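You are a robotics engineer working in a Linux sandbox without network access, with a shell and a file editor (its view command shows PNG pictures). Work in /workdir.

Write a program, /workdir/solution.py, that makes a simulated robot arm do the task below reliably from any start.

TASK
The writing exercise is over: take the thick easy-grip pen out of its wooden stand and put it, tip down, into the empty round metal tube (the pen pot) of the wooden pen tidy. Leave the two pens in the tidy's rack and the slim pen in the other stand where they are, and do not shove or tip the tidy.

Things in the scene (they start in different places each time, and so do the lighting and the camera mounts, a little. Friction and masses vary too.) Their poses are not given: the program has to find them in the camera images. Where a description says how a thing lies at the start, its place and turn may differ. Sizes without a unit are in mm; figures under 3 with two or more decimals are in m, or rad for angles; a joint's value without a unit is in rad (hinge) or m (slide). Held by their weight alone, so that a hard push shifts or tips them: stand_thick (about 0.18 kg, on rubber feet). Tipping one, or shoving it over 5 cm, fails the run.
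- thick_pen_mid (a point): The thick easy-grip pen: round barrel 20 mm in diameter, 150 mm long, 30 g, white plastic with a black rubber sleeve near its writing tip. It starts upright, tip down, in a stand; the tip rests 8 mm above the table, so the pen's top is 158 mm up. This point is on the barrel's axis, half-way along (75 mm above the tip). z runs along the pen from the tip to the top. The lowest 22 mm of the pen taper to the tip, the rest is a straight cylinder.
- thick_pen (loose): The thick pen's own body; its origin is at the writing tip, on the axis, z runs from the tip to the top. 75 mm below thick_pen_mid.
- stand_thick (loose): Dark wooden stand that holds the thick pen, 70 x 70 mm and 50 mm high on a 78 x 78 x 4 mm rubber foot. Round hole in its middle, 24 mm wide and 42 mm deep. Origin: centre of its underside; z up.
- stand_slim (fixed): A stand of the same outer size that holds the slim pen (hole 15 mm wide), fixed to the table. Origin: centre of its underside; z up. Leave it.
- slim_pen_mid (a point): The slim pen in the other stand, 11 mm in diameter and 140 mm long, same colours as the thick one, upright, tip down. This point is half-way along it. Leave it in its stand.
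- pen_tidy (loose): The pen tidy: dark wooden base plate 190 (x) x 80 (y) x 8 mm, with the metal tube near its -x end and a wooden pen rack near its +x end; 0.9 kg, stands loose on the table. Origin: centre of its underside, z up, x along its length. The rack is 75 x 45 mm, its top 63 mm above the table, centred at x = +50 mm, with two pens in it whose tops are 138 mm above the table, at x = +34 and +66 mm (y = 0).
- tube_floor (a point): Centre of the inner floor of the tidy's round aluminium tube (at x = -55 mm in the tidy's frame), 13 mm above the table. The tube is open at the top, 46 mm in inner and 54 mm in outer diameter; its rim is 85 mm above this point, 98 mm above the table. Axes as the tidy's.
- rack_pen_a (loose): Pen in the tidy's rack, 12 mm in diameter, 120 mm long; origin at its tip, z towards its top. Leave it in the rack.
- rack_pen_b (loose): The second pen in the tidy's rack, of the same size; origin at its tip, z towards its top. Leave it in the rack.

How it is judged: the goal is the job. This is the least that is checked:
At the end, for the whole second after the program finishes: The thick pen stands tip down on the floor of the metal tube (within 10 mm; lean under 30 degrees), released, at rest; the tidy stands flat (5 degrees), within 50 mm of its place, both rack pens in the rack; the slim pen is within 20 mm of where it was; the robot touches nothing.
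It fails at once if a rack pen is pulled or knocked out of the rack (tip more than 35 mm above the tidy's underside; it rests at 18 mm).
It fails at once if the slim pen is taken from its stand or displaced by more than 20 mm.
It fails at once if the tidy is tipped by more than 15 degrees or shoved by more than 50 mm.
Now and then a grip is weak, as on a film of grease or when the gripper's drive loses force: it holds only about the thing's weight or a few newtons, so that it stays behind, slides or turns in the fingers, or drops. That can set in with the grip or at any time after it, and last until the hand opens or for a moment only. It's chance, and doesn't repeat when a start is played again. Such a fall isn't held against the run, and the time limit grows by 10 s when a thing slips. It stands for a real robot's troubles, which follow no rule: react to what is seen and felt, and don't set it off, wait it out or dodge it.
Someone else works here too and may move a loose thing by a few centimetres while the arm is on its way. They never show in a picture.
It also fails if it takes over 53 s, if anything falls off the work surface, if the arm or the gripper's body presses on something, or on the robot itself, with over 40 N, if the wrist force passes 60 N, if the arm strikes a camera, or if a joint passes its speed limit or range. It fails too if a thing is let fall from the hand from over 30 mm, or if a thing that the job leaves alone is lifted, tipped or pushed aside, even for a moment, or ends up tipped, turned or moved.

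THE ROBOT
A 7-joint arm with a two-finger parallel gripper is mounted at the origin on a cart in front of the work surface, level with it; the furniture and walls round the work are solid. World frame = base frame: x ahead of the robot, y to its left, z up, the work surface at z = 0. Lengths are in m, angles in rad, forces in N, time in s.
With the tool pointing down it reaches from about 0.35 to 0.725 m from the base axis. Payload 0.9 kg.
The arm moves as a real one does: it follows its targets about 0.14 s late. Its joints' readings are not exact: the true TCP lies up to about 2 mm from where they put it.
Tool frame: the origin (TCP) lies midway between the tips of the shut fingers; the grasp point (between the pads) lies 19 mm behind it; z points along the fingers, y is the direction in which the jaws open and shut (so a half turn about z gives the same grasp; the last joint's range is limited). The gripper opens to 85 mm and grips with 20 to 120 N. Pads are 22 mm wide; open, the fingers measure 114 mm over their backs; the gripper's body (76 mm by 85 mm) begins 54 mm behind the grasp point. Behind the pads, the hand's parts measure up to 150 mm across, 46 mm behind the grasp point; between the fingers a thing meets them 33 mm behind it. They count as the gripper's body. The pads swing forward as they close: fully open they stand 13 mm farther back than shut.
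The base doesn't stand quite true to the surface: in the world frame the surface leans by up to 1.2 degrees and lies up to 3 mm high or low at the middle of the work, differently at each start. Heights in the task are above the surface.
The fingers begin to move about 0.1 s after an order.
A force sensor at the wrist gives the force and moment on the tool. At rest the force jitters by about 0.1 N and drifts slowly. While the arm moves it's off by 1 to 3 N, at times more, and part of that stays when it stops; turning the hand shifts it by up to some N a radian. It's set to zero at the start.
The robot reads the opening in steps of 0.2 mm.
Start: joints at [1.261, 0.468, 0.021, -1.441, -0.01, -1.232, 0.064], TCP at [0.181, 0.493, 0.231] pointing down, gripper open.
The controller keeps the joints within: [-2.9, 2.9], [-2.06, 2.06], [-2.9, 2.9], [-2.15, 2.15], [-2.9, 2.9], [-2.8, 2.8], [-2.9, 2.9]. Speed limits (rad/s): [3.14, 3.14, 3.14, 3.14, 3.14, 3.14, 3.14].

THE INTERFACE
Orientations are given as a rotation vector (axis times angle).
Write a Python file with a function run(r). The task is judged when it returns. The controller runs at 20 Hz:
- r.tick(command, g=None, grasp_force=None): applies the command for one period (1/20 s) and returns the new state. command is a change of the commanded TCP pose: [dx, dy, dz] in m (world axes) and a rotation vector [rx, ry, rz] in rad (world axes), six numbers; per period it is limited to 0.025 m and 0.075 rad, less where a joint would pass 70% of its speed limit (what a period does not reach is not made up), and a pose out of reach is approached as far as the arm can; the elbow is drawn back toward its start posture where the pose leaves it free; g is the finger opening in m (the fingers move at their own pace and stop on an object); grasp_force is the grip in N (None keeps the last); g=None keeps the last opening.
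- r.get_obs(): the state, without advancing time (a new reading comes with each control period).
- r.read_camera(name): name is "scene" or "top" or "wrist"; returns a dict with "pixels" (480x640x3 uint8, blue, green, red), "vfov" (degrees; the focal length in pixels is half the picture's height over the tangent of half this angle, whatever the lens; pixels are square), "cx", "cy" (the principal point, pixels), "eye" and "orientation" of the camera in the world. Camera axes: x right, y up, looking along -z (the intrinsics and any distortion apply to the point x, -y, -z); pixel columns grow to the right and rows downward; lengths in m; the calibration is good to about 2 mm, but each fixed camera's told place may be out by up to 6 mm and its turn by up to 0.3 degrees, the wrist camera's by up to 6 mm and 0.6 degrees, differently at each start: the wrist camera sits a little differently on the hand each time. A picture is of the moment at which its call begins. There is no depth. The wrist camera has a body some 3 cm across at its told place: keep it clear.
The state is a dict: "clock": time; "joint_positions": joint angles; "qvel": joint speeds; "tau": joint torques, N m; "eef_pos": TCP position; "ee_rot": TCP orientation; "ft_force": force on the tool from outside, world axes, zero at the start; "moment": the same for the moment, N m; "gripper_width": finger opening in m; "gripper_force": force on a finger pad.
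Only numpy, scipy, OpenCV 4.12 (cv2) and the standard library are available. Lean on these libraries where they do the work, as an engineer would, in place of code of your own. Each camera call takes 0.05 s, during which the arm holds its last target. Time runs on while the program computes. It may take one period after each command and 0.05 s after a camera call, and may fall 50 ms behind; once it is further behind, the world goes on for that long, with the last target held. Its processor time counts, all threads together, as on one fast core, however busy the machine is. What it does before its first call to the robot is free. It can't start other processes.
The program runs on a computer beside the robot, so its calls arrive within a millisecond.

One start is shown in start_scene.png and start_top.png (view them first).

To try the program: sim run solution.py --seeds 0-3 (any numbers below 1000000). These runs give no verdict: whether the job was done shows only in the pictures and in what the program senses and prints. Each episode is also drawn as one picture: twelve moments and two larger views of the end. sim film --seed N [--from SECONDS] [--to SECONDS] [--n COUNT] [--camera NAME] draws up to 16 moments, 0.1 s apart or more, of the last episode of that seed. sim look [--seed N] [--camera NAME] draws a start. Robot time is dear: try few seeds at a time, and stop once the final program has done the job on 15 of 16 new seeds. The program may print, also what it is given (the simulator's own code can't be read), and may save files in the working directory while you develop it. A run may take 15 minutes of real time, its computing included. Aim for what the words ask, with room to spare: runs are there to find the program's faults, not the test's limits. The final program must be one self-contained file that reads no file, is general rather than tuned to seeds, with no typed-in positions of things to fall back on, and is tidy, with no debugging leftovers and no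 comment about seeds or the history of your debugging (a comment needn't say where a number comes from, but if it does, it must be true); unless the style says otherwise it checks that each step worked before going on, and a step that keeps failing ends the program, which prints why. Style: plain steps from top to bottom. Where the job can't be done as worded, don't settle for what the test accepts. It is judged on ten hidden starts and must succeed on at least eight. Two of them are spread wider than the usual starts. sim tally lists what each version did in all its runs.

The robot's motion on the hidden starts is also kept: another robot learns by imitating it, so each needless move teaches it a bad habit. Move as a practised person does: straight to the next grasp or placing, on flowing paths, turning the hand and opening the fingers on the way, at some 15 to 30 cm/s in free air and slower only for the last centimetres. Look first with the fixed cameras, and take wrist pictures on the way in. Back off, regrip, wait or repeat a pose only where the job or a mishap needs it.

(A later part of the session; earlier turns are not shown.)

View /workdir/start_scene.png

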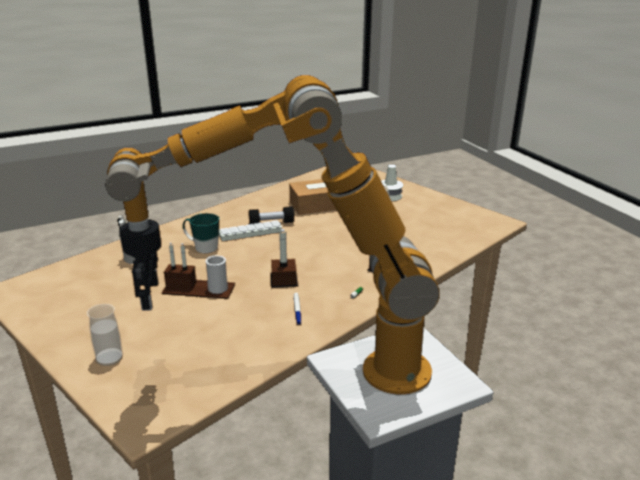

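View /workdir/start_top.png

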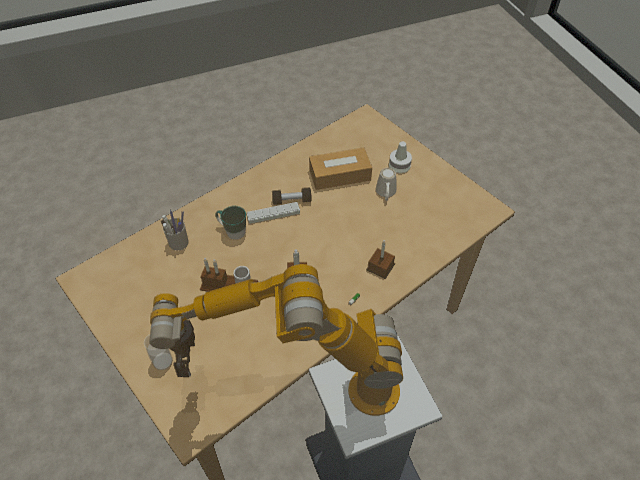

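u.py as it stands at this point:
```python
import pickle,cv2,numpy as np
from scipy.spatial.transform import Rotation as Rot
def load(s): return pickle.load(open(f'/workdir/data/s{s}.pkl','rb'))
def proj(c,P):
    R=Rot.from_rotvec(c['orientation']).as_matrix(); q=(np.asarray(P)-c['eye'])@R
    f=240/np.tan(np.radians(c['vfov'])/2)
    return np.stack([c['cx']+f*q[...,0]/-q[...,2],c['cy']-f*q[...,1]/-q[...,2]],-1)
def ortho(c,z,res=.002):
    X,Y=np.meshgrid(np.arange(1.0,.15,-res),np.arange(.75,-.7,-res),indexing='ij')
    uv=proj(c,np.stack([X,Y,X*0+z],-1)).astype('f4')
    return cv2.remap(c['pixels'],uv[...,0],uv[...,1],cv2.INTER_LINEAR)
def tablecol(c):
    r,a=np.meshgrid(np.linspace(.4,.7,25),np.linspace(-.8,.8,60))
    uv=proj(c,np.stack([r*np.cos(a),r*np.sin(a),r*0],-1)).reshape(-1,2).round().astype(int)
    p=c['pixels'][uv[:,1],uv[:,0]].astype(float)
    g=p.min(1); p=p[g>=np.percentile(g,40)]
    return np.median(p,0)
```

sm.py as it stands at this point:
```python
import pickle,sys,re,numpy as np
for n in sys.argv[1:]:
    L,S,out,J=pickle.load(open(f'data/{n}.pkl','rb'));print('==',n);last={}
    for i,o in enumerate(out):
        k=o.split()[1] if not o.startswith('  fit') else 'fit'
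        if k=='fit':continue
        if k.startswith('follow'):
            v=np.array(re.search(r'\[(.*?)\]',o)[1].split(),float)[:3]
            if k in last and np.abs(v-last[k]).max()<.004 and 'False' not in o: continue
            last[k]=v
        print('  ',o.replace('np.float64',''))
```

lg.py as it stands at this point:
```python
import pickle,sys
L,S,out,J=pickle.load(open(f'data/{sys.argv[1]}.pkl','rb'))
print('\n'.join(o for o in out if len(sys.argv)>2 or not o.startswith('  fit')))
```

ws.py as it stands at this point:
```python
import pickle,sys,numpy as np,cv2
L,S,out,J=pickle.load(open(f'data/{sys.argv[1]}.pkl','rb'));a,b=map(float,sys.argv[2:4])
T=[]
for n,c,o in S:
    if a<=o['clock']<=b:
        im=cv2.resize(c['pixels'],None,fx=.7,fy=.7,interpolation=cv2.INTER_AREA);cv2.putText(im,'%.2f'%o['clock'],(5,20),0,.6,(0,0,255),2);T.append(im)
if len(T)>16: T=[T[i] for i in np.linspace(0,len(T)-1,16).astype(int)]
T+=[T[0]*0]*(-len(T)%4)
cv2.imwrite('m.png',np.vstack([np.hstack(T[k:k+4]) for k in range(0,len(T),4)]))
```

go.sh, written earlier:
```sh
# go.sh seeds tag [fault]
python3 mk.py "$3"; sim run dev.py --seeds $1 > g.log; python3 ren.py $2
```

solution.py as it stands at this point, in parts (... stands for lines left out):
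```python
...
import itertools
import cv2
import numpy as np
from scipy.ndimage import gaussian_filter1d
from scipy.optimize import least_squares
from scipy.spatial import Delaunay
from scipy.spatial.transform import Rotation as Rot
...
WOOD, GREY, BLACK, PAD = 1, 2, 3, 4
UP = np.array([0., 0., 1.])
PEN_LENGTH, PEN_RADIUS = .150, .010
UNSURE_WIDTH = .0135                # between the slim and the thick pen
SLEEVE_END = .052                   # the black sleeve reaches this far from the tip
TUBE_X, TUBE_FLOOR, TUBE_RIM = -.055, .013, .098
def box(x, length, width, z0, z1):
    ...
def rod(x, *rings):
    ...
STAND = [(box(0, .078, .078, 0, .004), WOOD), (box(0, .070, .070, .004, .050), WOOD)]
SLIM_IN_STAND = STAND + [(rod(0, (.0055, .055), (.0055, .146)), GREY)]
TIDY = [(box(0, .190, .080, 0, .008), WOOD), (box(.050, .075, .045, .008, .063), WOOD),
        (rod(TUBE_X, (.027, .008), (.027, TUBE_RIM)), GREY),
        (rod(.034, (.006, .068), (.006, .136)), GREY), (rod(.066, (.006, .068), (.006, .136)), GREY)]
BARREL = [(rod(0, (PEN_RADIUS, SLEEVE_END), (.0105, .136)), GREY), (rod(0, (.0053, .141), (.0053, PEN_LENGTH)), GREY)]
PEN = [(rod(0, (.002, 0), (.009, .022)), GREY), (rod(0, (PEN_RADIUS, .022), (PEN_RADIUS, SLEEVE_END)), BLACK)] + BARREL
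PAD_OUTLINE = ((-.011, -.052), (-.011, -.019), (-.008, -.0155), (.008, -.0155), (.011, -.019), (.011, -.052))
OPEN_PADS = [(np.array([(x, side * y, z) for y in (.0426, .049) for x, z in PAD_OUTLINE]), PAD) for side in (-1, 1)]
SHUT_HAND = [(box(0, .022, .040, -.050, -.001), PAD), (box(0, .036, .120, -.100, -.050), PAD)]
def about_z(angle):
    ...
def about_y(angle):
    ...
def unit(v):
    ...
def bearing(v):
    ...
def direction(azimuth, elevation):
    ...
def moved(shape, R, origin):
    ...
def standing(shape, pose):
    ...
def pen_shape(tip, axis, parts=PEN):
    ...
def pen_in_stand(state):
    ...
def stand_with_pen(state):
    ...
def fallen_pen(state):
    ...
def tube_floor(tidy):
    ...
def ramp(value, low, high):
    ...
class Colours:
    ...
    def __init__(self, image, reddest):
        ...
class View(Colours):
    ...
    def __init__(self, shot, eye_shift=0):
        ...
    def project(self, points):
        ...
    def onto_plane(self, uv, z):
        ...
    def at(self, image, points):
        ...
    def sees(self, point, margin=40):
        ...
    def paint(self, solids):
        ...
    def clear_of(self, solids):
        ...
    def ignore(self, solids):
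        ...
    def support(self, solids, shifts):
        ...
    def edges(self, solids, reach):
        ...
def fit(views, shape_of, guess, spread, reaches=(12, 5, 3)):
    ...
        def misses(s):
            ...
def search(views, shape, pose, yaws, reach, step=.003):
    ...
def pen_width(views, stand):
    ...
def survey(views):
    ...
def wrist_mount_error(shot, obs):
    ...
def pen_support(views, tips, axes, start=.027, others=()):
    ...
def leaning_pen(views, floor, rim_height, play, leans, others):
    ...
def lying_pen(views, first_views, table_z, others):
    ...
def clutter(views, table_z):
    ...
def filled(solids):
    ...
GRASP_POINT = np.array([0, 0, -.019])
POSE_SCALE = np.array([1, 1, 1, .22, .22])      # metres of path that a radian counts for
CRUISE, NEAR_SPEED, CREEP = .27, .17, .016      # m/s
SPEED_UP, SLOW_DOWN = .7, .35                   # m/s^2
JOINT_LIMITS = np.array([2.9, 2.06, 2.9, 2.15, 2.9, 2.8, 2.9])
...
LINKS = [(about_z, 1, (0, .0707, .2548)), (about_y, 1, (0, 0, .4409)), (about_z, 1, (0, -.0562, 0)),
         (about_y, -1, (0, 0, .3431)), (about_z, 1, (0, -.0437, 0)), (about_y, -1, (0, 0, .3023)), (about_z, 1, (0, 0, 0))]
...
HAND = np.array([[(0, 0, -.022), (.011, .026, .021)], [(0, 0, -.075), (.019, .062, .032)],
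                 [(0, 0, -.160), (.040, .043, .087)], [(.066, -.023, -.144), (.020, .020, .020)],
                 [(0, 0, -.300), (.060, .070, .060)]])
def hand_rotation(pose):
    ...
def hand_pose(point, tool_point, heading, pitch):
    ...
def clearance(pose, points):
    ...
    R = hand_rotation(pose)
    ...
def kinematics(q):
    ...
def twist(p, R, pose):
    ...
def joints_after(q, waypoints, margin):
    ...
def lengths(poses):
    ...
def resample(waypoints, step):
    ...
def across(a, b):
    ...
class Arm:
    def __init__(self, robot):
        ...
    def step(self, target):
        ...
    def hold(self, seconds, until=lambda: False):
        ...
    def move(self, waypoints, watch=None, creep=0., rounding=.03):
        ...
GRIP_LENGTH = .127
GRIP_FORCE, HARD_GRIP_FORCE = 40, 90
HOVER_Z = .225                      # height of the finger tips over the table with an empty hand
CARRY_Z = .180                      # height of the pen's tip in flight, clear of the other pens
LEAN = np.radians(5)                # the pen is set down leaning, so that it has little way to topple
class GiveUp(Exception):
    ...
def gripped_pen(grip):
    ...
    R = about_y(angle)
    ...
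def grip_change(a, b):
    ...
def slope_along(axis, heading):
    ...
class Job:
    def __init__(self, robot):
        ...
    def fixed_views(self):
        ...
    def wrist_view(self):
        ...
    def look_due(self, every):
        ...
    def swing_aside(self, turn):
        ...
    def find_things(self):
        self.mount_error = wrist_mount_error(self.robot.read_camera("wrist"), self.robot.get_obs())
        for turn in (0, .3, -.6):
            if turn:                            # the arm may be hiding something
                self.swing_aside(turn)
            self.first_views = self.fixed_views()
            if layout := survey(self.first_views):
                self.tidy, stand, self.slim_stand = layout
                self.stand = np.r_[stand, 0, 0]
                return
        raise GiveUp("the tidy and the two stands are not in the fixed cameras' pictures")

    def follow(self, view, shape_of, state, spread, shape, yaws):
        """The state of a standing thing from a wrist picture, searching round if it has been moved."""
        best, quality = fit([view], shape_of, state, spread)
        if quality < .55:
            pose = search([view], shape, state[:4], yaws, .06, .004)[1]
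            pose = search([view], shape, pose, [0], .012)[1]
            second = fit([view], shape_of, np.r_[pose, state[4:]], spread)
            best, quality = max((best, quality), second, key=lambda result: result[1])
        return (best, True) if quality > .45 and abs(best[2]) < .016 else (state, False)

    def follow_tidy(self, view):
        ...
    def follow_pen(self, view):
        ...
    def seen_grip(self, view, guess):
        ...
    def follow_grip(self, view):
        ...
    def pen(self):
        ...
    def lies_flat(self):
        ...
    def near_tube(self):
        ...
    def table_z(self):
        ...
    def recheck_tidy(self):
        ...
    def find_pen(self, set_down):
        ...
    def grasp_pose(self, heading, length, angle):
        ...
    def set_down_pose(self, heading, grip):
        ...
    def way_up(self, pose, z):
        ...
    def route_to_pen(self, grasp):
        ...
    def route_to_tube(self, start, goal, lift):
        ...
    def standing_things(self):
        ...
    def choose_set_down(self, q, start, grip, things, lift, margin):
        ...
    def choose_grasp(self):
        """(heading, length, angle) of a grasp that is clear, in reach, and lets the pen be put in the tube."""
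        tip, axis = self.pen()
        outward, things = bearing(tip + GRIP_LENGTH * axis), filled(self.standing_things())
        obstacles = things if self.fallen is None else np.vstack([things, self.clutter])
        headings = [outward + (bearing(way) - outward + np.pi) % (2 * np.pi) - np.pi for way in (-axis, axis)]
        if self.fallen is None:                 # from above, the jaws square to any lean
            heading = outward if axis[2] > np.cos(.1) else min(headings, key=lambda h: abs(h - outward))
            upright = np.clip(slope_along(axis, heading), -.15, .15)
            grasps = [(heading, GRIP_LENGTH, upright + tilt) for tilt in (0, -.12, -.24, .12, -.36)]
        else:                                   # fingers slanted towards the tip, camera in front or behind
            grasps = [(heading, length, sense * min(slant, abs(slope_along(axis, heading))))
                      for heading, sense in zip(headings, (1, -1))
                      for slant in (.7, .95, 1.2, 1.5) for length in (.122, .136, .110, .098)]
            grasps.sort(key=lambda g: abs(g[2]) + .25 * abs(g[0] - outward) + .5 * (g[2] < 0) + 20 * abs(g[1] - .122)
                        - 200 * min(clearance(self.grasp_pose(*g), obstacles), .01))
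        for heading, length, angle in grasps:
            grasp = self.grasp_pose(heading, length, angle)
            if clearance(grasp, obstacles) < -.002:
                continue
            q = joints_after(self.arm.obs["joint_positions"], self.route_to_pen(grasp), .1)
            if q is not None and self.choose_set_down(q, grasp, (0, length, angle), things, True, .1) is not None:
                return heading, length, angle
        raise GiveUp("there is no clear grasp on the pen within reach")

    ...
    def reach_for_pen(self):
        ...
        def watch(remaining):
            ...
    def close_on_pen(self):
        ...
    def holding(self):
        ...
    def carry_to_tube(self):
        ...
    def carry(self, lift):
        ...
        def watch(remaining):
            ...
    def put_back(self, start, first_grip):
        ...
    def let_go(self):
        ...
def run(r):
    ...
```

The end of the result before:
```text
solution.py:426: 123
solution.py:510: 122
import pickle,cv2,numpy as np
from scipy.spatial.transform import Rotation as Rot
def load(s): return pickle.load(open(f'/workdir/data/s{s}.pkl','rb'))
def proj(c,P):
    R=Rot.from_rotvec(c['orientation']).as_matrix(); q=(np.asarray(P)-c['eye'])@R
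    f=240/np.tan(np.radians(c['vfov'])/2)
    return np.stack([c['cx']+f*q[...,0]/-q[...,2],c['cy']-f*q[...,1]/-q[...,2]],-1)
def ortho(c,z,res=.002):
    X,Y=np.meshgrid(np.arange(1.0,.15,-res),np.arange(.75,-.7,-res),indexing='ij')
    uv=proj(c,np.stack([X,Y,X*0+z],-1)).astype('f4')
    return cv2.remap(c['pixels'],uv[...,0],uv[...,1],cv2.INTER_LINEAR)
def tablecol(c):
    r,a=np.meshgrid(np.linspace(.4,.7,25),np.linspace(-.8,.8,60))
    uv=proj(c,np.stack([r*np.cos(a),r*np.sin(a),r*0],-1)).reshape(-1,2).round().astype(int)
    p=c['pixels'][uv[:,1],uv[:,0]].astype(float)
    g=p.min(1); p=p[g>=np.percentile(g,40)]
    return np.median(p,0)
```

```bash
cd /workdir && python3 - <<'E'
s=open('solution.py').read()
s=s.replace("for turn in (0, .3, -.6):","for turn in (0, -.6, -.6):")
open('solution.py','w').write(s)
E
sed -n '424,427p;508,511p' solution.py
cat > wide.py <<'E'
import numpy as np,u,solution as S,time
from scipy.spatial.transform import Rotation as Rot
q0=np.array([1.261,0.468,0.021,-1.441,-0.01,-1.232,0.064])
p,R,_=S.kinematics(q0)
class Rb:
    def get_obs(s): return dict(joint_positions=q0,eef_pos=p,ee_rot=Rot.from_matrix(R).as_rotvec(),clock=0)
rng=np.random.default_rng(0)
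def pol(lo,hi):
    r=rng.uniform(lo,hi);a=rng.uniform(-1.0,1.0);return np.array([r*np.cos(a),r*np.sin(a),0])
n=0;bad=0
for k in range(400):
    j=S.Job(Rb());st=pol(.33,.75);tb=pol(.33,.75);sl=pol(.35,.72);yaw=rng.uniform(-3.14,3.14)
    td=tb-S.about_z(yaw)@(S.TUBE_X,0,0)
    if np.linalg.norm(st-td)<.16 or np.linalg.norm(sl-td)<.16 or np.linalg.norm(st-sl)<.10: continue
    j.tidy=np.r_[td,yaw];j.stand=np.r_[st,rng.uniform(0,1.5),0,0];j.slim_stand=np.r_[sl,0.];n+=1
    t=time.time()
    try:
        g=j.choose_grasp();gp=j.grasp_pose(*g)
        q=S.joints_after(q0,j.route_to_pen(gp),.1)
        h=j.choose_set_down(q,gp,(0,g[1],g[2]),S.filled(j.standing_things()),True,.01)
        d=h-S.bearing(tb)
        if abs(g[2])>.01 or abs(d)>.9: print('odd',np.round([np.hypot(*st[:2]),S.bearing(st),np.hypot(*tb[:2]),S.bearing(tb),np.linalg.norm(st-sl),g[2],d,time.time()-t],2))
    except S.GiveUp: bad+=1;print('FAIL',np.round([np.hypot(*st[:2]),S.bearing(st),np.hypot(*tb[:2]),S.bearing(tb),np.linalg.norm(st-sl)],3))
print(n,bad)
E
python3 wide.py
python3 - <<'E'
import sys;sys.path.insert(0,'/workdir')
import u,solution as S,numpy as np
for s in range(20):
    d=u.load(s)
    if s==0: print(type(d), d.keys() if hasattr(d,'keys') else len(d))
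    try:
        t,a,b=S.survey([S.View(d[n]) for n in('top','scene')])
    except Exception as e: print(e);break
    f=S.tube_floor(t);print(s,np.round([np.hypot(*a[:2]),S.bearing(a),np.hypot(*f[:2]),S.bearing(f),np.hypot(*b[:2]),S.bearing(b),np.linalg.norm((a-b)[:2]),np.linalg.norm((a-t)[:2])],2))
E
```

```text
# Each joint's turn, its sense and the link after it, fitted to the arm's own readings.
LINKS = [(about_z, 1, (0, .0707, .2548)), (about_y, 1, (0, 0, .4409)), (about_z, 1, (0, -.0562, 0)),
         (about_y, -1, (0, 0, .3431)), (about_z, 1, (0, -.0437, 0)), (about_y, -1, (0, 0, .3023)), (about_z, 1, (0, 0, 0))]
# Centres and half sizes of boxes round the half-open fingers, knuckles, body, camera and wrist.
        change = twist(self.pose[:3], self.R, target)
        joints = np.linalg.pinv(kinematics(self.obs["joint_positions"])[2]) @ change
        share = 1 / max(1, np.linalg.norm(change[:3]) / .02, np.linalg.norm(change[3:]) / .07, np.abs(joints).max() / .08)
        pose = self.pose + share * (target - self.pose)
odd [ 0.6  -0.46  0.35 -0.97  0.75  0.    1.31  0.49]
odd [ 0.7  -0.55  0.59 -0.83  0.72 -0.12  0.    0.21]
odd [ 0.5  -0.6   0.37  0.16  0.44  0.    1.31  0.37]
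odd [ 0.51  0.24  0.75  0.9   0.14 -0.12  0.    0.23]
odd [ 0.74 -0.97  0.69  0.96  0.2  -0.24  0.    0.32]
odd [ 0.72 -0.92  0.64  0.23  0.73 -0.12  0.    0.22]
odd [ 0.55  0.86  0.36  0.68  0.53  0.   -1.31  0.42]
odd [ 0.73 -0.26  0.56  0.19  0.32 -0.24  0.    0.29]
odd [ 0.51 -0.02  0.74  0.55  0.22 -0.12  0.    0.41]
odd [ 0.54 -0.31  0.75 -0.37  0.5  -0.12  0.    0.42]
odd [ 0.55 -0.82  0.74  0.14  0.59 -0.12  0.    0.49]
odd [ 0.36 -0.    0.64 -0.65  0.38  0.12  0.    0.14]
odd [ 0.36 -0.86  0.69  0.27  0.19  0.12  0.    0.18]
FAIL [ 0.33   0.489  0.688 -0.722  0.289]
odd [ 0.51  0.96  0.74  0.01  0.14 -0.12  0.    0.42]
odd [ 0.75 -0.3   0.4  -0.22  0.17 -0.24  0.87  0.47]
FAIL [0.335 0.426 0.631 0.292 0.577]
odd [ 0.71  0.65  0.41  0.5   0.52 -0.12  0.44  0.3 ]
odd [ 0.72 -0.81  0.33 -0.35  0.24 -0.24  1.75  0.77]
odd [ 0.36  0.1   0.41 -0.87  0.38  0.12  0.    0.14]
odd [ 0.73 -0.48  0.34 -0.03  0.78 -0.24 -1.75  0.61]
odd [0.37 0.16 0.64 0.59 0.45 0.12 0.   0.09]
odd [ 0.45 -0.2   0.74 -0.86  0.2  -0.12  0.    0.48]
odd [ 0.36 -0.94  0.61 -0.56  0.66  0.12  0.    0.21]
odd [ 0.74 -0.14  0.68 -0.97  0.13 -0.24  0.    0.15]
odd [ 0.72 -0.6   0.57  0.19  0.37 -0.12  0.    0.14]
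odd [ 0.73  0.43  0.71  0.88  0.77 -0.24  0.    0.13]
odd [ 0.74  0.63  0.38  0.7   0.69 -0.24 -1.31  0.31]
odd [ 0.69 -0.73  0.64 -0.06  0.67 -0.12  0.    0.22]
odd [ 0.75  0.72  0.59 -0.61  0.2  -0.24  0.    0.17]
odd [ 0.71 -0.55  0.34 -0.64  0.29 -0.12 -1.75  0.66]
FAIL [0.33  0.264 0.456 0.257 0.333]
odd [ 0.65 -0.51  0.34  0.32  0.71 -0.12  1.75  0.61]
odd [ 0.73  0.1   0.72 -0.33  0.3  -0.24  0.    0.14]
odd [ 0.49 -0.42  0.74  0.29  0.19 -0.12  0.    0.4 ]
odd [ 0.35  0.11  0.41 -0.85  0.51  0.12  0.    0.19]
odd [ 0.69  0.63  0.39  0.73  0.17 -0.12  0.87  0.39]
odd [ 0.34 -0.74  0.44  0.74  0.31  0.12 -0.    0.17]
odd [ 0.62  0.81  0.34  0.21  0.24 -0.12 -1.75  0.78]
odd [ 0.6   0.5   0.35 -0.46  0.16  0.   -1.31  0.31]
FAIL [ 0.341 -0.569  0.387  0.589  0.113]
odd [ 0.46  0.69  0.73  0.45  0.31 -0.12  0.    0.22]
FAIL [ 0.333  0.234  0.58  -0.789  0.266]
odd [ 0.44 -0.72  0.74  0.75  0.43 -0.12  0.    0.47]
odd [ 0.66  0.93  0.35  0.63  0.38  0.   -1.75  0.39]
odd [ 0.75 -0.92  0.38 -0.04  1.06 -0.24  1.31  0.61]
odd [ 0.5   0.02  0.74 -0.47  0.29 -0.12  0.    0.33]
FAIL [ 0.335 -0.612  0.74   0.151  0.152]
odd [ 0.67  0.27  0.73 -0.27  0.43 -0.12  0.    0.31]
odd [ 0.56 -0.11  0.35 -0.36  0.23  0.   -1.31  0.34]
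odd [ 0.34  0.15  0.66 -0.86  0.2   0.12  0.    0.15]
odd [ 0.74  0.14  0.5  -0.81  0.55 -0.24  0.    0.24]
odd [ 0.74 -0.7   0.43  0.46  0.5  -0.24  0.87  0.49]
odd [ 0.44 -0.85  0.74  0.15  0.63 -0.12 -0.    0.45]
odd [ 0.34 -0.3   0.68 -0.06  0.23  0.12  0.    0.15]
odd [ 0.37  0.72  0.63 -0.7   0.48  0.12  0.    0.17]
odd [ 0.66 -0.1   0.74 -0.35  0.31 -0.12  0.    0.27]
odd [ 0.35  0.82  0.57 -0.91  0.6   0.12  0.    0.12]
odd [ 0.75  0.16  0.7   0.38  0.38 -0.24  0.    0.18]
odd [ 0.72  0.29  0.58  0.89  0.23 -0.24  0.    0.23]
odd [ 0.47 -0.04  0.34 -0.71  0.28  0.    1.31  0.42]
odd [ 0.34 -0.19  0.54  0.71  0.26  0.12  0.    0.17]
odd [ 0.73  0.62  0.64 -0.41  0.48 -0.24  0.    0.18]
odd [ 0.74  0.51  0.38  0.88  0.43 -0.24  1.31  0.52]
odd [ 0.69  0.44  0.65 -0.22  0.32 -0.12  0.    0.24]
odd [ 0.74 -0.88  0.72 -0.44  0.67 -0.24  0.    0.26]
odd [ 0.71  0.61  0.39  0.83  0.24 -0.12  0.87  0.37]
odd [ 0.35 -0.8   0.45  0.69  0.22  0.12  0.    0.19]
odd [ 0.37  0.46  0.52 -0.83  0.29  0.12  0.    0.09]
FAIL [ 0.34  -0.928  0.74   0.092  0.415]
odd [ 0.73 -0.23  0.57  0.87  0.68 -0.24  0.    0.28]
odd [ 0.71  0.1   0.37  0.75  0.49 -0.12  1.31  0.44]
odd [ 0.75  0.33  0.59 -0.11  0.79 -0.24  0.    0.11]
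odd [ 0.69  0.16  0.38 -0.13  0.49 -0.12  0.87  0.37]
odd [ 0.55 -0.37  0.36  0.13  0.21  0.   -1.31  0.3 ]
FAIL [ 0.387 -0.466  0.742  0.414  0.677]
odd [ 0.36  0.33  0.68 -0.43  0.36  0.12  0.    0.09]
odd [ 0.69 -0.33  0.48 -0.98  0.65 -0.12  0.    0.16]
odd [ 0.71 -0.37  0.61 -0.27  0.44 -0.12  0.    0.15]
odd [ 0.71 -0.41  0.37 -0.27  0.36 -0.12 -1.31  0.31]
odd [ 0.64  0.05  0.37  0.47  0.48  0.   -1.31  0.28]
odd [ 0.73 -0.26  0.38  0.08  0.55 -0.24 -1.31  0.35]
odd [ 0.34 -0.15  0.56  0.53  0.42  0.12  0.    0.1 ]
odd [ 0.7  -0.83  0.5   0.83  0.82 -0.12  0.    0.19]
odd [ 0.69  0.47  0.75 -0.32  0.2  -0.12  0.    0.14]
odd [ 0.71  0.73  0.48  0.46  0.19 -0.12  0.    0.12]
odd [ 0.55 -0.39  0.34  0.77  0.22 -0.12  1.75  0.65]
odd [ 0.41 -0.84  0.73 -0.63  0.29 -0.12  0.    0.26]
odd [ 0.75 -0.84  0.5   0.83  0.4  -0.24  0.    0.23]
odd [ 0.7  -0.79  0.62  0.41  0.21 -0.12  0.    0.17]
odd [ 0.73 -0.21  0.49 -0.27  0.43 -0.24  0.    0.18]
odd [ 0.75 -0.22  0.54  0.75  0.17 -0.24  0.    0.17]
odd [ 0.55 -0.72  0.73  0.4   0.76 -0.12  0.    0.32]
odd [ 0.69  0.43  0.65 -0.37  0.44 -0.12  0.    0.12]
odd [ 0.73 -0.33  0.37  0.22  0.74 -0.24  1.31  0.35]
odd [ 0.66 -0.44  0.74  0.05  0.6  -0.12 -0.    0.24]
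275 8
<class 'dict'> dict_keys(['scene', 'top', 'wrist', 'obs'])
0 [ 0.62  0.04  0.59  0.65  0.56 -0.44  0.29  0.34]
1 [ 0.61 -0.42  0.56  0.63  0.45 -0.03  0.26  0.62]
2 [ 0.65  0.48  0.53  0.3   0.58 -0.42  0.54  0.2 ]
3 [ 0.49 -0.57  0.59  0.42  0.64  0.04  0.36  0.58]
4 [ 0.6   0.39  0.53  0.11  0.51 -0.51  0.49  0.18]
5 [ 0.51 -0.08  0.55 -0.6   0.66  0.4   0.32  0.26]
6 [ 0.57 -0.03  0.49 -0.33  0.71  0.52  0.37  0.18]
7 [ 0.63 -0.12  0.6   0.68  0.48 -0.35  0.2   0.51]
8 [ 0.51  0.44  0.57 -0.51  0.66 -0.15  0.37  0.47]
9 [ 0.47 -0.23  0.57  0.27  0.59 -0.58  0.22  0.33]
10 [ 0.5  -0.12  0.49  0.49  0.64 -0.39  0.2   0.29]
11 [ 0.49  0.41  0.57 -0.6   0.47 -0.13  0.26  0.56]
12 [ 0.52 -0.13  0.58  0.61  0.48 -0.51  0.19  0.36]
13 [ 0.62 -0.14  0.71  0.45  0.57 -0.68  0.32  0.38]
14 [ 0.7  -0.45  0.7   0.4   0.48 -0.13  0.28  0.62]
15 [ 0.54  0.51  0.53 -0.68  0.51  0.04  0.25  0.64]
16 [ 0.61 -0.12  0.62  0.49  0.65 -0.48  0.23  0.32]
17 [ 0.56  0.55  0.53 -0.58  0.58 -0.14  0.39  0.54]
18 [ 0.65  0.41  0.61 -0.54  0.65 -0.18  0.37  0.56]
19 [ 0.55 -0.4   0.55  0.85  0.56  0.06  0.25  0.62]
```

```bash
cd /workdir && python3 - <<'E'
s=open('solution.py').read()
def rep(a,b):
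    global s
    assert s.count(a)==1,(s.count(a),a)
    s=s.replace(a,b)
rep('''(0, -.0562, 0)),
         (about_y, -1, (0, 0, .3431)), (about_z, 1, (0, -.0437, 0)), (about_y, -1, (0, 0, .3023)), (about_z, 1, (0, 0, 0))]
''','''(0, -.0562, 0)),
         (about_y, -1, (0, 0, .3431)), (about_z, 1, (0, -.0437, 0)), (about_y, -1, (0, 0, .3023)),
         (about_z, 1, (0, 0, 0))]
''')
rep('''        share = 1 / max(1, np.linalg.norm(change[:3]) / .02, np.linalg.norm(change[3:]) / .07, np.abs(joints).max() / .08)
        pose = self.pose + share * (target - self.pose)
''','''        excess = max(np.linalg.norm(change[:3]) / .02, np.linalg.norm(change[3:]) / .07, np.abs(joints).max() / .08)
        pose = self.pose + (target - self.pose) / max(excess, 1)
''')
open('solution.py','w').write(s)
E
awk 'length>120' solution.py; python3 -m pyflakes solution.py 2>&1 | head
bash go.sh 14 N '' | grep -v drawn; cat g.log | grep -v FILE; python3 sm.py N14
bash go.sh 28 M 'M(.2,.262)' | grep -v drawn; cat g.log| grep -v FILE; python3 sm.py M28
bash go.sh 29 D '0.9+u*0.8' | grep -v drawn; cat g.log| grep -v FILE; python3 sm.py D29
```

```text
seed 14: ran (14.09 s, 0.44 s of it while the program computed) {'wrist_N': 6.39, 'joint_speed': 0.26}  The pen is in the tube. end 11.89
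1 run

seed 14: ran (14.09 s, 0.44 s of it while the program computed)
  peaks (forces smoothed over 0.04 s; joint_speed as a share of its limit): {'wrist_N': 6.39, 'joint_speed': 0.26}
  printed:
    The pen is in the tube.
    end 11.89
seed 14 drawn, picture: /workdir/pics/film_58_14.png
1 run
== N14
   0.40 find_things None [0.614 0.319 0.    2.234] [ 0.628 -0.305  0.     0.785  0.     0.   ] [ 0.482 -0.061  0.     1.309] [ 2.719 -1.605  0.222]
   0.49 choose_grasp ((-0.45231950961279077), 0.127, (-0.12))
   3.84 follow_pen True [ 0.627 -0.316  0.     0.675 -0.018 -0.005]
   4.64 follow_pen True [ 0.622 -0.312  0.001  0.67  -0.003  0.007]
   5.24 move arrived [ 0.623 -0.312  0.117 -0.452  0.147] [0.632 0.712 3.398]
   5.64 close_on_pen True [ 0.     0.126 -0.12 ] [ 0.002 -0.009 -0.015] 0.019006000000000002 [-0.14   0.414 -1.14 ]
   5.84 follow_grip None [ 0.     0.126 -0.12 ]
   8.29 follow_tidy True [0.644 0.266 0.011]
   10.59 move touched [0.639 0.264 0.116 0.402 0.207] [ 0.155  0.12  -0.625]
   10.59 carry_to_tube True
   11.74 move arrived [0.63  0.26  0.205 0.402 0.207] [-0.092  0.951 -1.796]
   11.89 leaning 0.67 [-0.224 -0.129  0.966]
   11.89 find_pen True
seed 28: ran (15.47 s, 0.38 s of it while the program computed) {'wrist_N': 8.33, 'joint_speed': 0.24}  The pen is in the tube. end 13.28
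1 run

seed 28: ran (15.47 s, 0.38 s of it while the program computed)
  peaks (forces smoothed over 0.04 s; joint_speed as a share of its limit): {'wrist_N': 8.33, 'joint_speed': 0.24}
  printed:
    The pen is in the tube.
    end 13.28
seed 28 drawn, picture: /workdir/pics/film_59_28.png
1 run
== M28
   0.42 find_things None [0.576 0.23  0.    4.747] [ 0.431 -0.367  0.     1.047  0.     0.   ] [0.671 0.031 0.    1.047] [-2.551  2.494 -2.413]
   0.42 choose_grasp ((-0.7688169153863212), 0.127, (0.0))
   4.12 follow_pen True [ 0.424 -0.421  0.001  0.866 -0.01   0.013]
   4.92 MOVED [-0.013 -0.038  0.   ] [ 0.42  -0.419  0.185]
   4.97 follow_pen True [ 0.435 -0.38  -0.001  0.847 -0.032  0.055]
   5.88 move arrived [ 0.433 -0.378  0.117 -0.769  0.038] [0.126 0.409 2.92 ]
   6.28 close_on_pen True [ 0.001  0.126 -0.   ] [ 0.002 -0.006 -0.022] 0.019006000000000002 [-0.426  0.289 -1.192]
   6.47 follow_grip None [ 0.001  0.126 -0.   ]
   9.32 follow_tidy True [0.618 0.273 0.018]
   9.88 MOVED [ 0.04  -0.004  0.   ] [0.608 0.263 0.261]
   9.88 follow_tidy True [0.58  0.278 0.019]
   12.03 move touched [0.572 0.274 0.123 0.429 0.087] [ 0.038  0.03  -0.6  ]
   12.03 carry_to_tube True
   13.12 move arrived [0.568 0.272 0.205 0.429 0.087] [ 0.622 -0.656 -2.143]
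   13.28 leaning 0.58 [-0.151 -0.04   0.988]
   13.28 find_pen True
seed 29: ran (9.11 s, 1.76 s of it while the program computed) {'wrist_N': 3.61, 'joint_speed': 0.27}  The pen slipped. Stopped: there is no clear grasp on the pen within reach end 6.91
1 run

seed 29: ran (9.11 s, 1.76 s of it while the program computed)
  peaks (forces smoothed over 0.04 s; joint_speed as a share of its limit): {'wrist_N': 3.61, 'joint_speed': 0.27}
  printed:
    The pen slipped.
    Stopped: there is no clear grasp on the pen within reach
    end 6.91
seed 29 drawn, picture: /workdir/pics/film_60_29.png
1 run
== D29
   0.47 find_things None [ 0.589 -0.093  0.     1.606] [0.364 0.294 0.    0.262 0.    0.   ] [ 0.42  -0.206  0.     0.262] [ 2.943 -0.773  2.201]
   0.47 choose_grasp ((0.6799177222883164), 0.127, (0.0))
   1.27 follow_pen False [0.364 0.294 0.    0.262 0.    0.   ]
   1.47 follow_pen True [ 0.371  0.292 -0.008  0.258  0.006  0.008]
   1.67 follow_pen True [ 0.37   0.292 -0.015  0.258 -0.004 -0.011]
   2.07 follow_pen True [ 0.365  0.295 -0.012  0.273 -0.025  0.012]
   2.62 move arrived [0.364 0.295 0.106 0.68  0.018] [ 0.937 -0.605  5.114]
   3.02 close_on_pen True [-0.001  0.127  0.   ] [ 0.004 -0.009 -0.036] 0.019006000000000002 [0.114 0.711 0.579]
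   3.22 follow_grip None [-0.001  0.127  0.   ]
   4.37 INJECT [0.41  0.201 0.282]
   4.82 move lost [0.477 0.065 0.281 0.198 0.054] [-18.838  34.863   1.107]
   4.82 carry_to_tube False
   5.32 follow_tidy False [ 0.591 -0.148  0.013]
   5.32 leaning -0.06 [-0.346  0.093  0.934]
   5.32 leaning -1.71 [-0.298 -0.08   0.951]
   5.72 lying 2.7952301502227783 [0.382 0.176 0.005 2.374 0.   ]
   5.87 follow_tidy False [ 0.591 -0.148  0.013]
   5.87 leaning -0.06 [-0.346  0.093  0.934]
   5.87 leaning -1.71 [-0.298 -0.08   0.951]
   6.31 lying 2.7952868938446045 [0.382 0.176 0.005 2.374 0.   ]
   6.31 follow_pen True [0.381 0.175 0.005 2.422 0.   ]
   6.37 find_pen False
```

View /workdir/pics/film_60_29.png

```bash
cd /workdir && python3 lg.py D29 v | head -40; python3 ws.py D29 1.0 3.3
```

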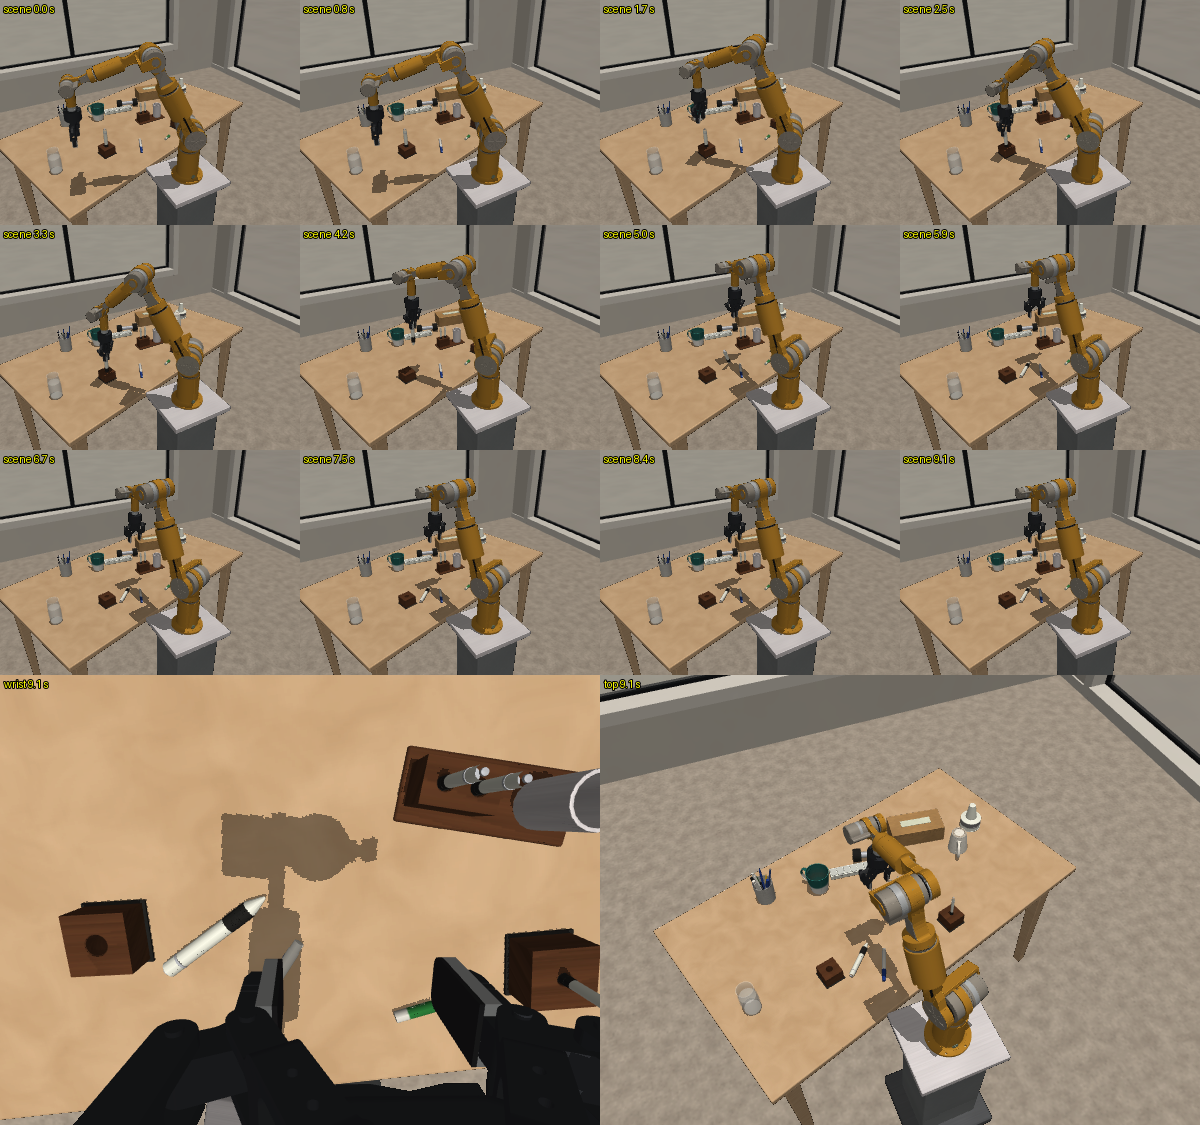

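```text
  fit [ 0.002 -0.001  0.001] 0.41
  fit [-0.001  0.002  0.   ] 0.18
  fit [ 0.003 -0.001  0.002] 0.46
  fit [ 0.006  0.    -0.003] 0.36
  fit width 18.0
  fit width 10.0
0.47 find_things None [ 0.589 -0.093  0.     1.606] [0.364 0.294 0.    0.262 0.    0.   ] [ 0.42  -0.206  0.     0.262] [ 2.943 -0.773  2.201]
0.47 choose_grasp (np.float64(0.6799177222883164), 0.127, np.float64(0.0))
  fit [ 0.375  0.29  -0.017  0.252  0.025 -0.047] 0.9
1.27 follow_pen False [0.364 0.294 0.    0.262 0.    0.   ]
  fit [ 0.371  0.292 -0.008  0.258  0.006  0.008] 0.78
1.47 follow_pen True [ 0.371  0.292 -0.008  0.258  0.006  0.008]
  fit width 20.5
  fit [ 0.37   0.292 -0.015  0.258 -0.004 -0.011] 0.87
1.67 follow_pen True [ 0.37   0.292 -0.015  0.258 -0.004 -0.011]
  fit width 22.0
  fit [ 0.367  0.294 -0.014  0.264 -0.011  0.016] 0.91
1.87 follow_pen True [ 0.367  0.294 -0.014  0.264 -0.011  0.016]
  fit width 21.0
  fit [ 0.365  0.295 -0.012  0.273 -0.025  0.012] 0.95
2.07 follow_pen True [ 0.365  0.295 -0.012  0.273 -0.025  0.012]
  fit width 20.8
  fit [ 0.365  0.296 -0.01   0.27  -0.027  0.004] 0.89
2.27 follow_pen True [ 0.365  0.296 -0.01   0.27  -0.027  0.004]
  fit width 20.5
2.62 move arrived [0.364 0.295 0.106 0.68  0.018] [ 0.937 -0.605  5.114]
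  fit [ 0.003  0.118 -0.036] 0.72
3.02 close_on_pen True [-0.001  0.127  0.   ] [ 0.004 -0.009 -0.036] 0.019006000000000002 [0.114 0.711 0.579]
  fit [ 0.003  0.118 -0.035] 0.71
3.22 follow_grip None [-0.001  0.127  0.   ]
  fit [ 0.003  0.118 -0.023] 0.76
3.42 follow_grip None [-0.001  0.127  0.   ]
  fit [ 0.003  0.119 -0.024] 0.77
3.62 follow_grip None [-0.001  0.127  0.   ]
  fit [ 0.003  0.119 -0.026] 0.77
3.82 follow_grip None [-0.001  0.127  0.   ]
  fit [ 0.003  0.118 -0.03 ] 0.77
4.27 follow_grip None [-0.001  0.127  0.   ]
4.37 INJECT [0.41  0.201 0.282]
  fit [ 0.003  0.116 -0.126] 0.05
```

```bash
cd /workdir && cat > dbg.py <<'E'
import numpy as np,pickle,solution as S,sys
from scipy.spatial.transform import Rotation as Rot
np.set_printoptions(precision=3,suppress=True,linewidth=200)
L,Sh,out,J=pickle.load(open('data/D29.pkl','rb'))
o=L[-1][1]
class Rb:
    def get_obs(s): return o
j=S.Job(Rb());vars(j).update(J)
print(J)
F=[S.View(c) for n,c,_ in Sh if n!='wrist']; W=[(c,oo) for n,c,oo in Sh if n=='wrist']
c,oo=W[-3];wv=S.View(c,Rot.from_rotvec(oo['ee_rot']).as_matrix()@j.mount_error)
pts=S.clutter(F[:2]+F[-2:]+[wv],j.table_z());tip,axis=j.pen()
near=tip+np.clip((pts-tip)@axis,0,.15)[:,None]*axis;j.clutter=pts[np.linalg.norm(pts-near,axis=1)>.016]
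things=S.filled(j.standing_things());outward=S.bearing(tip+.127*axis)
H=[outward+(S.bearing(w)-outward+np.pi)%(2*np.pi)-np.pi for w in(-axis,axis)]
for h,se in zip(H,(1,-1)):
  for sl in(.7,.95,1.2,1.5):
    for l in(.122,.136,.11,.098):
        a=se*min(sl,abs(S.slope_along(axis,h)));g=j.grasp_pose(h,l,a)
        q=S.joints_after(o['joint_positions'],j.route_to_pen(g),.1);q2=S.joints_after(o['joint_positions'],j.route_to_pen(g),.02);q3=S.joints_after(o['joint_positions'],j.route_to_pen(g),-.15)
        print(round(h,2),l,a,'clr %.3f %.3f'%(S.clearance(g,things),S.clearance(g,j.clutter)),q is not None,q2 is not None,q3,None if q3 is None else j.choose_set_down(q3,g,(0,l,a),things,True,.1))
E
python3 dbg.py
```

```text
{'mount_error': array([ 0.003, -0.001,  0.002]), 'tidy': array([ 0.589, -0.093,  0.   ,  1.606]), 'stand': array([ 0.365,  0.296, -0.01 ,  0.27 , -0.027,  0.004]), 'slim_stand': array([ 0.42 , -0.206,  0.   ,  0.262]), 'fallen': array([0.381, 0.175, 0.005, 2.422, 0.   ]), 'grip': array([-0.001,  0.127,  0.   ]), 'grip_bias': array([ 0.004, -0.009, -0.036])}
-0.72 0.122 0.7 clr -0.015 -0.019 False False [ 1.191  0.893 -0.14  -2.206 -1.245 -0.78   3.037] None
-0.72 0.136 0.7 clr -0.014 -0.019 False False [ 1.211  0.889 -0.115 -2.197 -1.206 -0.805  3.029] None
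-0.72 0.11 0.7 clr -0.012 -0.018 False False [ 1.17   0.895 -0.157 -2.213 -1.283 -0.763  3.047] None
-0.72 0.098 0.7 clr -0.006 -0.013 False False None None
-0.72 0.122 0.95 clr -0.008 -0.018 False False [ 1.165  0.796 -0.264 -2.219 -1.115 -0.48   2.773] None
-0.72 0.136 0.95 clr -0.009 -0.019 False False [ 1.183  0.789 -0.236 -2.216 -1.083 -0.51   2.775] None
-0.72 0.11 0.95 clr -0.004 -0.010 False False [ 1.151  0.803 -0.291 -2.219 -1.141 -0.454  2.772] None
-0.72 0.098 0.95 clr 0.000 -0.006 False False [ 1.145  0.815 -0.329 -2.217 -1.157 -0.42   2.762] None
-0.72 0.122 1.2 clr -0.004 -0.008 False False [ 1.053  0.721 -0.278 -2.182 -0.648 -0.315  2.186] None
-0.72 0.136 1.2 clr -0.004 -0.015 False False [ 1.075  0.714 -0.259 -2.188 -0.661 -0.333  2.232] None
-0.72 0.11 1.2 clr 0.001 -0.003 False False [ 1.031  0.727 -0.291 -2.177 -0.641 -0.302  2.15 ] None
-0.72 0.098 1.2 clr 0.009 0.001 False False [ 1.009  0.732 -0.302 -2.17  -0.631 -0.29   2.112] None
-0.72 0.122 1.5 clr -0.001 -0.001 False True [ 0.731  0.644 -0.098 -2.092 -0.028 -0.394  1.398] None
-0.72 0.136 1.5 clr -0.001 -0.008 False True [ 0.762  0.639 -0.092 -2.105 -0.04  -0.389  1.445] None
-0.72 0.11 1.5 clr 0.008 0.005 False True [ 0.704  0.648 -0.101 -2.08  -0.021 -0.4    1.363] None
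-0.72 0.098 1.5 clr 0.013 0.009 False True [ 0.679  0.654 -0.107 -2.067 -0.009 -0.406  1.323] None
2.42 0.122 -0.7 clr -0.015 -0.019 False False [ 1.081  0.865 -0.001 -2.23  -1.303 -0.881 -0.059] None
2.42 0.136 -0.7 clr -0.014 -0.019 False False [ 1.115  0.866  0.005 -2.219 -1.259 -0.891 -0.07 ] None
2.42 0.11 -0.7 clr -0.012 -0.018 False False [ 1.052  0.865 -0.008 -2.238 -1.342 -0.873 -0.051] None
2.42 0.098 -0.7 clr -0.006 -0.013 False False [ 1.023  0.864 -0.014 -2.245 -1.38  -0.866 -0.044] None
2.42 0.122 -0.95 clr -0.008 -0.018 False False [ 1.009  0.744 -0.072 -2.255 -1.247 -0.604 -0.263] None
2.42 0.136 -0.95 clr -0.009 -0.019 False False [ 1.04   0.744 -0.06  -2.249 -1.205 -0.62  -0.267] None
2.42 0.11 -0.95 clr -0.004 -0.010 False False [ 0.981  0.745 -0.081 -2.258 -1.283 -0.592 -0.26 ] None
2.42 0.098 -0.95 clr 0.000 -0.006 False False [ 0.953  0.746 -0.091 -2.26  -1.318 -0.579 -0.258] None
2.42 0.122 -1.2 clr -0.004 -0.008 False False [ 0.932  0.676 -0.139 -2.225 -0.897 -0.367 -0.736] None
2.42 0.136 -1.2 clr -0.004 -0.015 False False [ 0.96   0.672 -0.126 -2.227 -0.884 -0.382 -0.713] None
2.42 0.11 -1.2 clr 0.001 -0.003 False False [ 0.908  0.679 -0.15  -2.221 -0.905 -0.354 -0.759] None
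2.42 0.098 -1.2 clr 0.009 0.001 False False [ 0.885  0.683 -0.162 -2.216 -0.911 -0.341 -0.784] None
2.42 0.122 -1.5 clr -0.001 -0.001 False False [ 0.641  0.618  0.019 -2.134 -0.217 -0.384 -1.564] None
2.42 0.136 -1.5 clr -0.001 -0.008 False False [ 0.677  0.614  0.019 -2.145 -0.219 -0.38  -1.526] None
2.42 0.11 -1.5 clr 0.008 0.005 False True [ 0.612  0.621  0.019 -2.123 -0.213 -0.389 -1.597] None
2.42 0.098 -1.5 clr 0.013 0.009 False True [ 0.583  0.625  0.019 -2.112 -0.209 -0.395 -1.63 ] None
```

```bash
cd /workdir && python3 - <<'E'
s=open('solution.py').read()
def rep(a,b):
    global s
    assert s.count(a)==1,(s.count(a),a)
    s=s.replace(a,b)
rep('''        for heading, length, angle in grasps:
            grasp = self.grasp_pose(heading, length, angle)
            if clearance(grasp, obstacles) < -.002:
                continue
            q = joints_after(self.arm.obs["joint_positions"], self.route_to_pen(grasp), .1)
            if q is not None and self.choose_set_down(q, grasp, (0, length, angle), things, True, .1) is not None:
''','''        grasps = [g for g in grasps if clearance(self.grasp_pose(*g), obstacles) > -.002]
        for margin, (heading, length, angle) in itertools.product((.1, .03), grasps):
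            grasp = self.grasp_pose(heading, length, angle)
            q = joints_after(self.arm.obs["joint_positions"], self.route_to_pen(grasp), margin)
            if q is not None and self.choose_set_down(q, grasp, (0, length, angle), things, True, margin) is not None:
''')
rep("abs(best[2]) < .016","abs(best[2]) < .024")
open('solution.py','w').write(s)
E
cat >> dbg.py <<'E'
import time;t=time.time();print(j.choose_grasp(),time.time()-t)
E
python3 dbg.py | tail -1; python3 wide.py | grep -v odd
```

```text
(np.float64(-0.7197827100264909), 0.098, 1.5) 0.9836344718933105
Traceback (most recent call last):
  File "/workdir/wide.py", line 20, in <module>
    h=j.choose_set_down(q,gp,(0,g[1],g[2]),S.filled(j.standing_things()),True,.01)
  File "/workdir/solution.py", line 788, in choose_set_down
    and joints_after(q, self.route_to_tube(start, goal, lift), margin) is not None):
        ~~~~~~~~~~~~^^^^^^^^^^^^^^^^^^^^^^^^^^^^^^^^^^^^^^^^^^^^^^^^^^
  File "/workdir/solution.py", line 473, in joints_after
    p, R, J = kinematics(q)
              ~~~~~~~~~~^^^
  File "/workdir/solution.py", line 456, in kinematics
    for angle, (turn, sense, link) in zip(q, LINKS):
                                      ~~~^^^^^^^^^^
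TypeError: 'NoneType' object is not iterable
```

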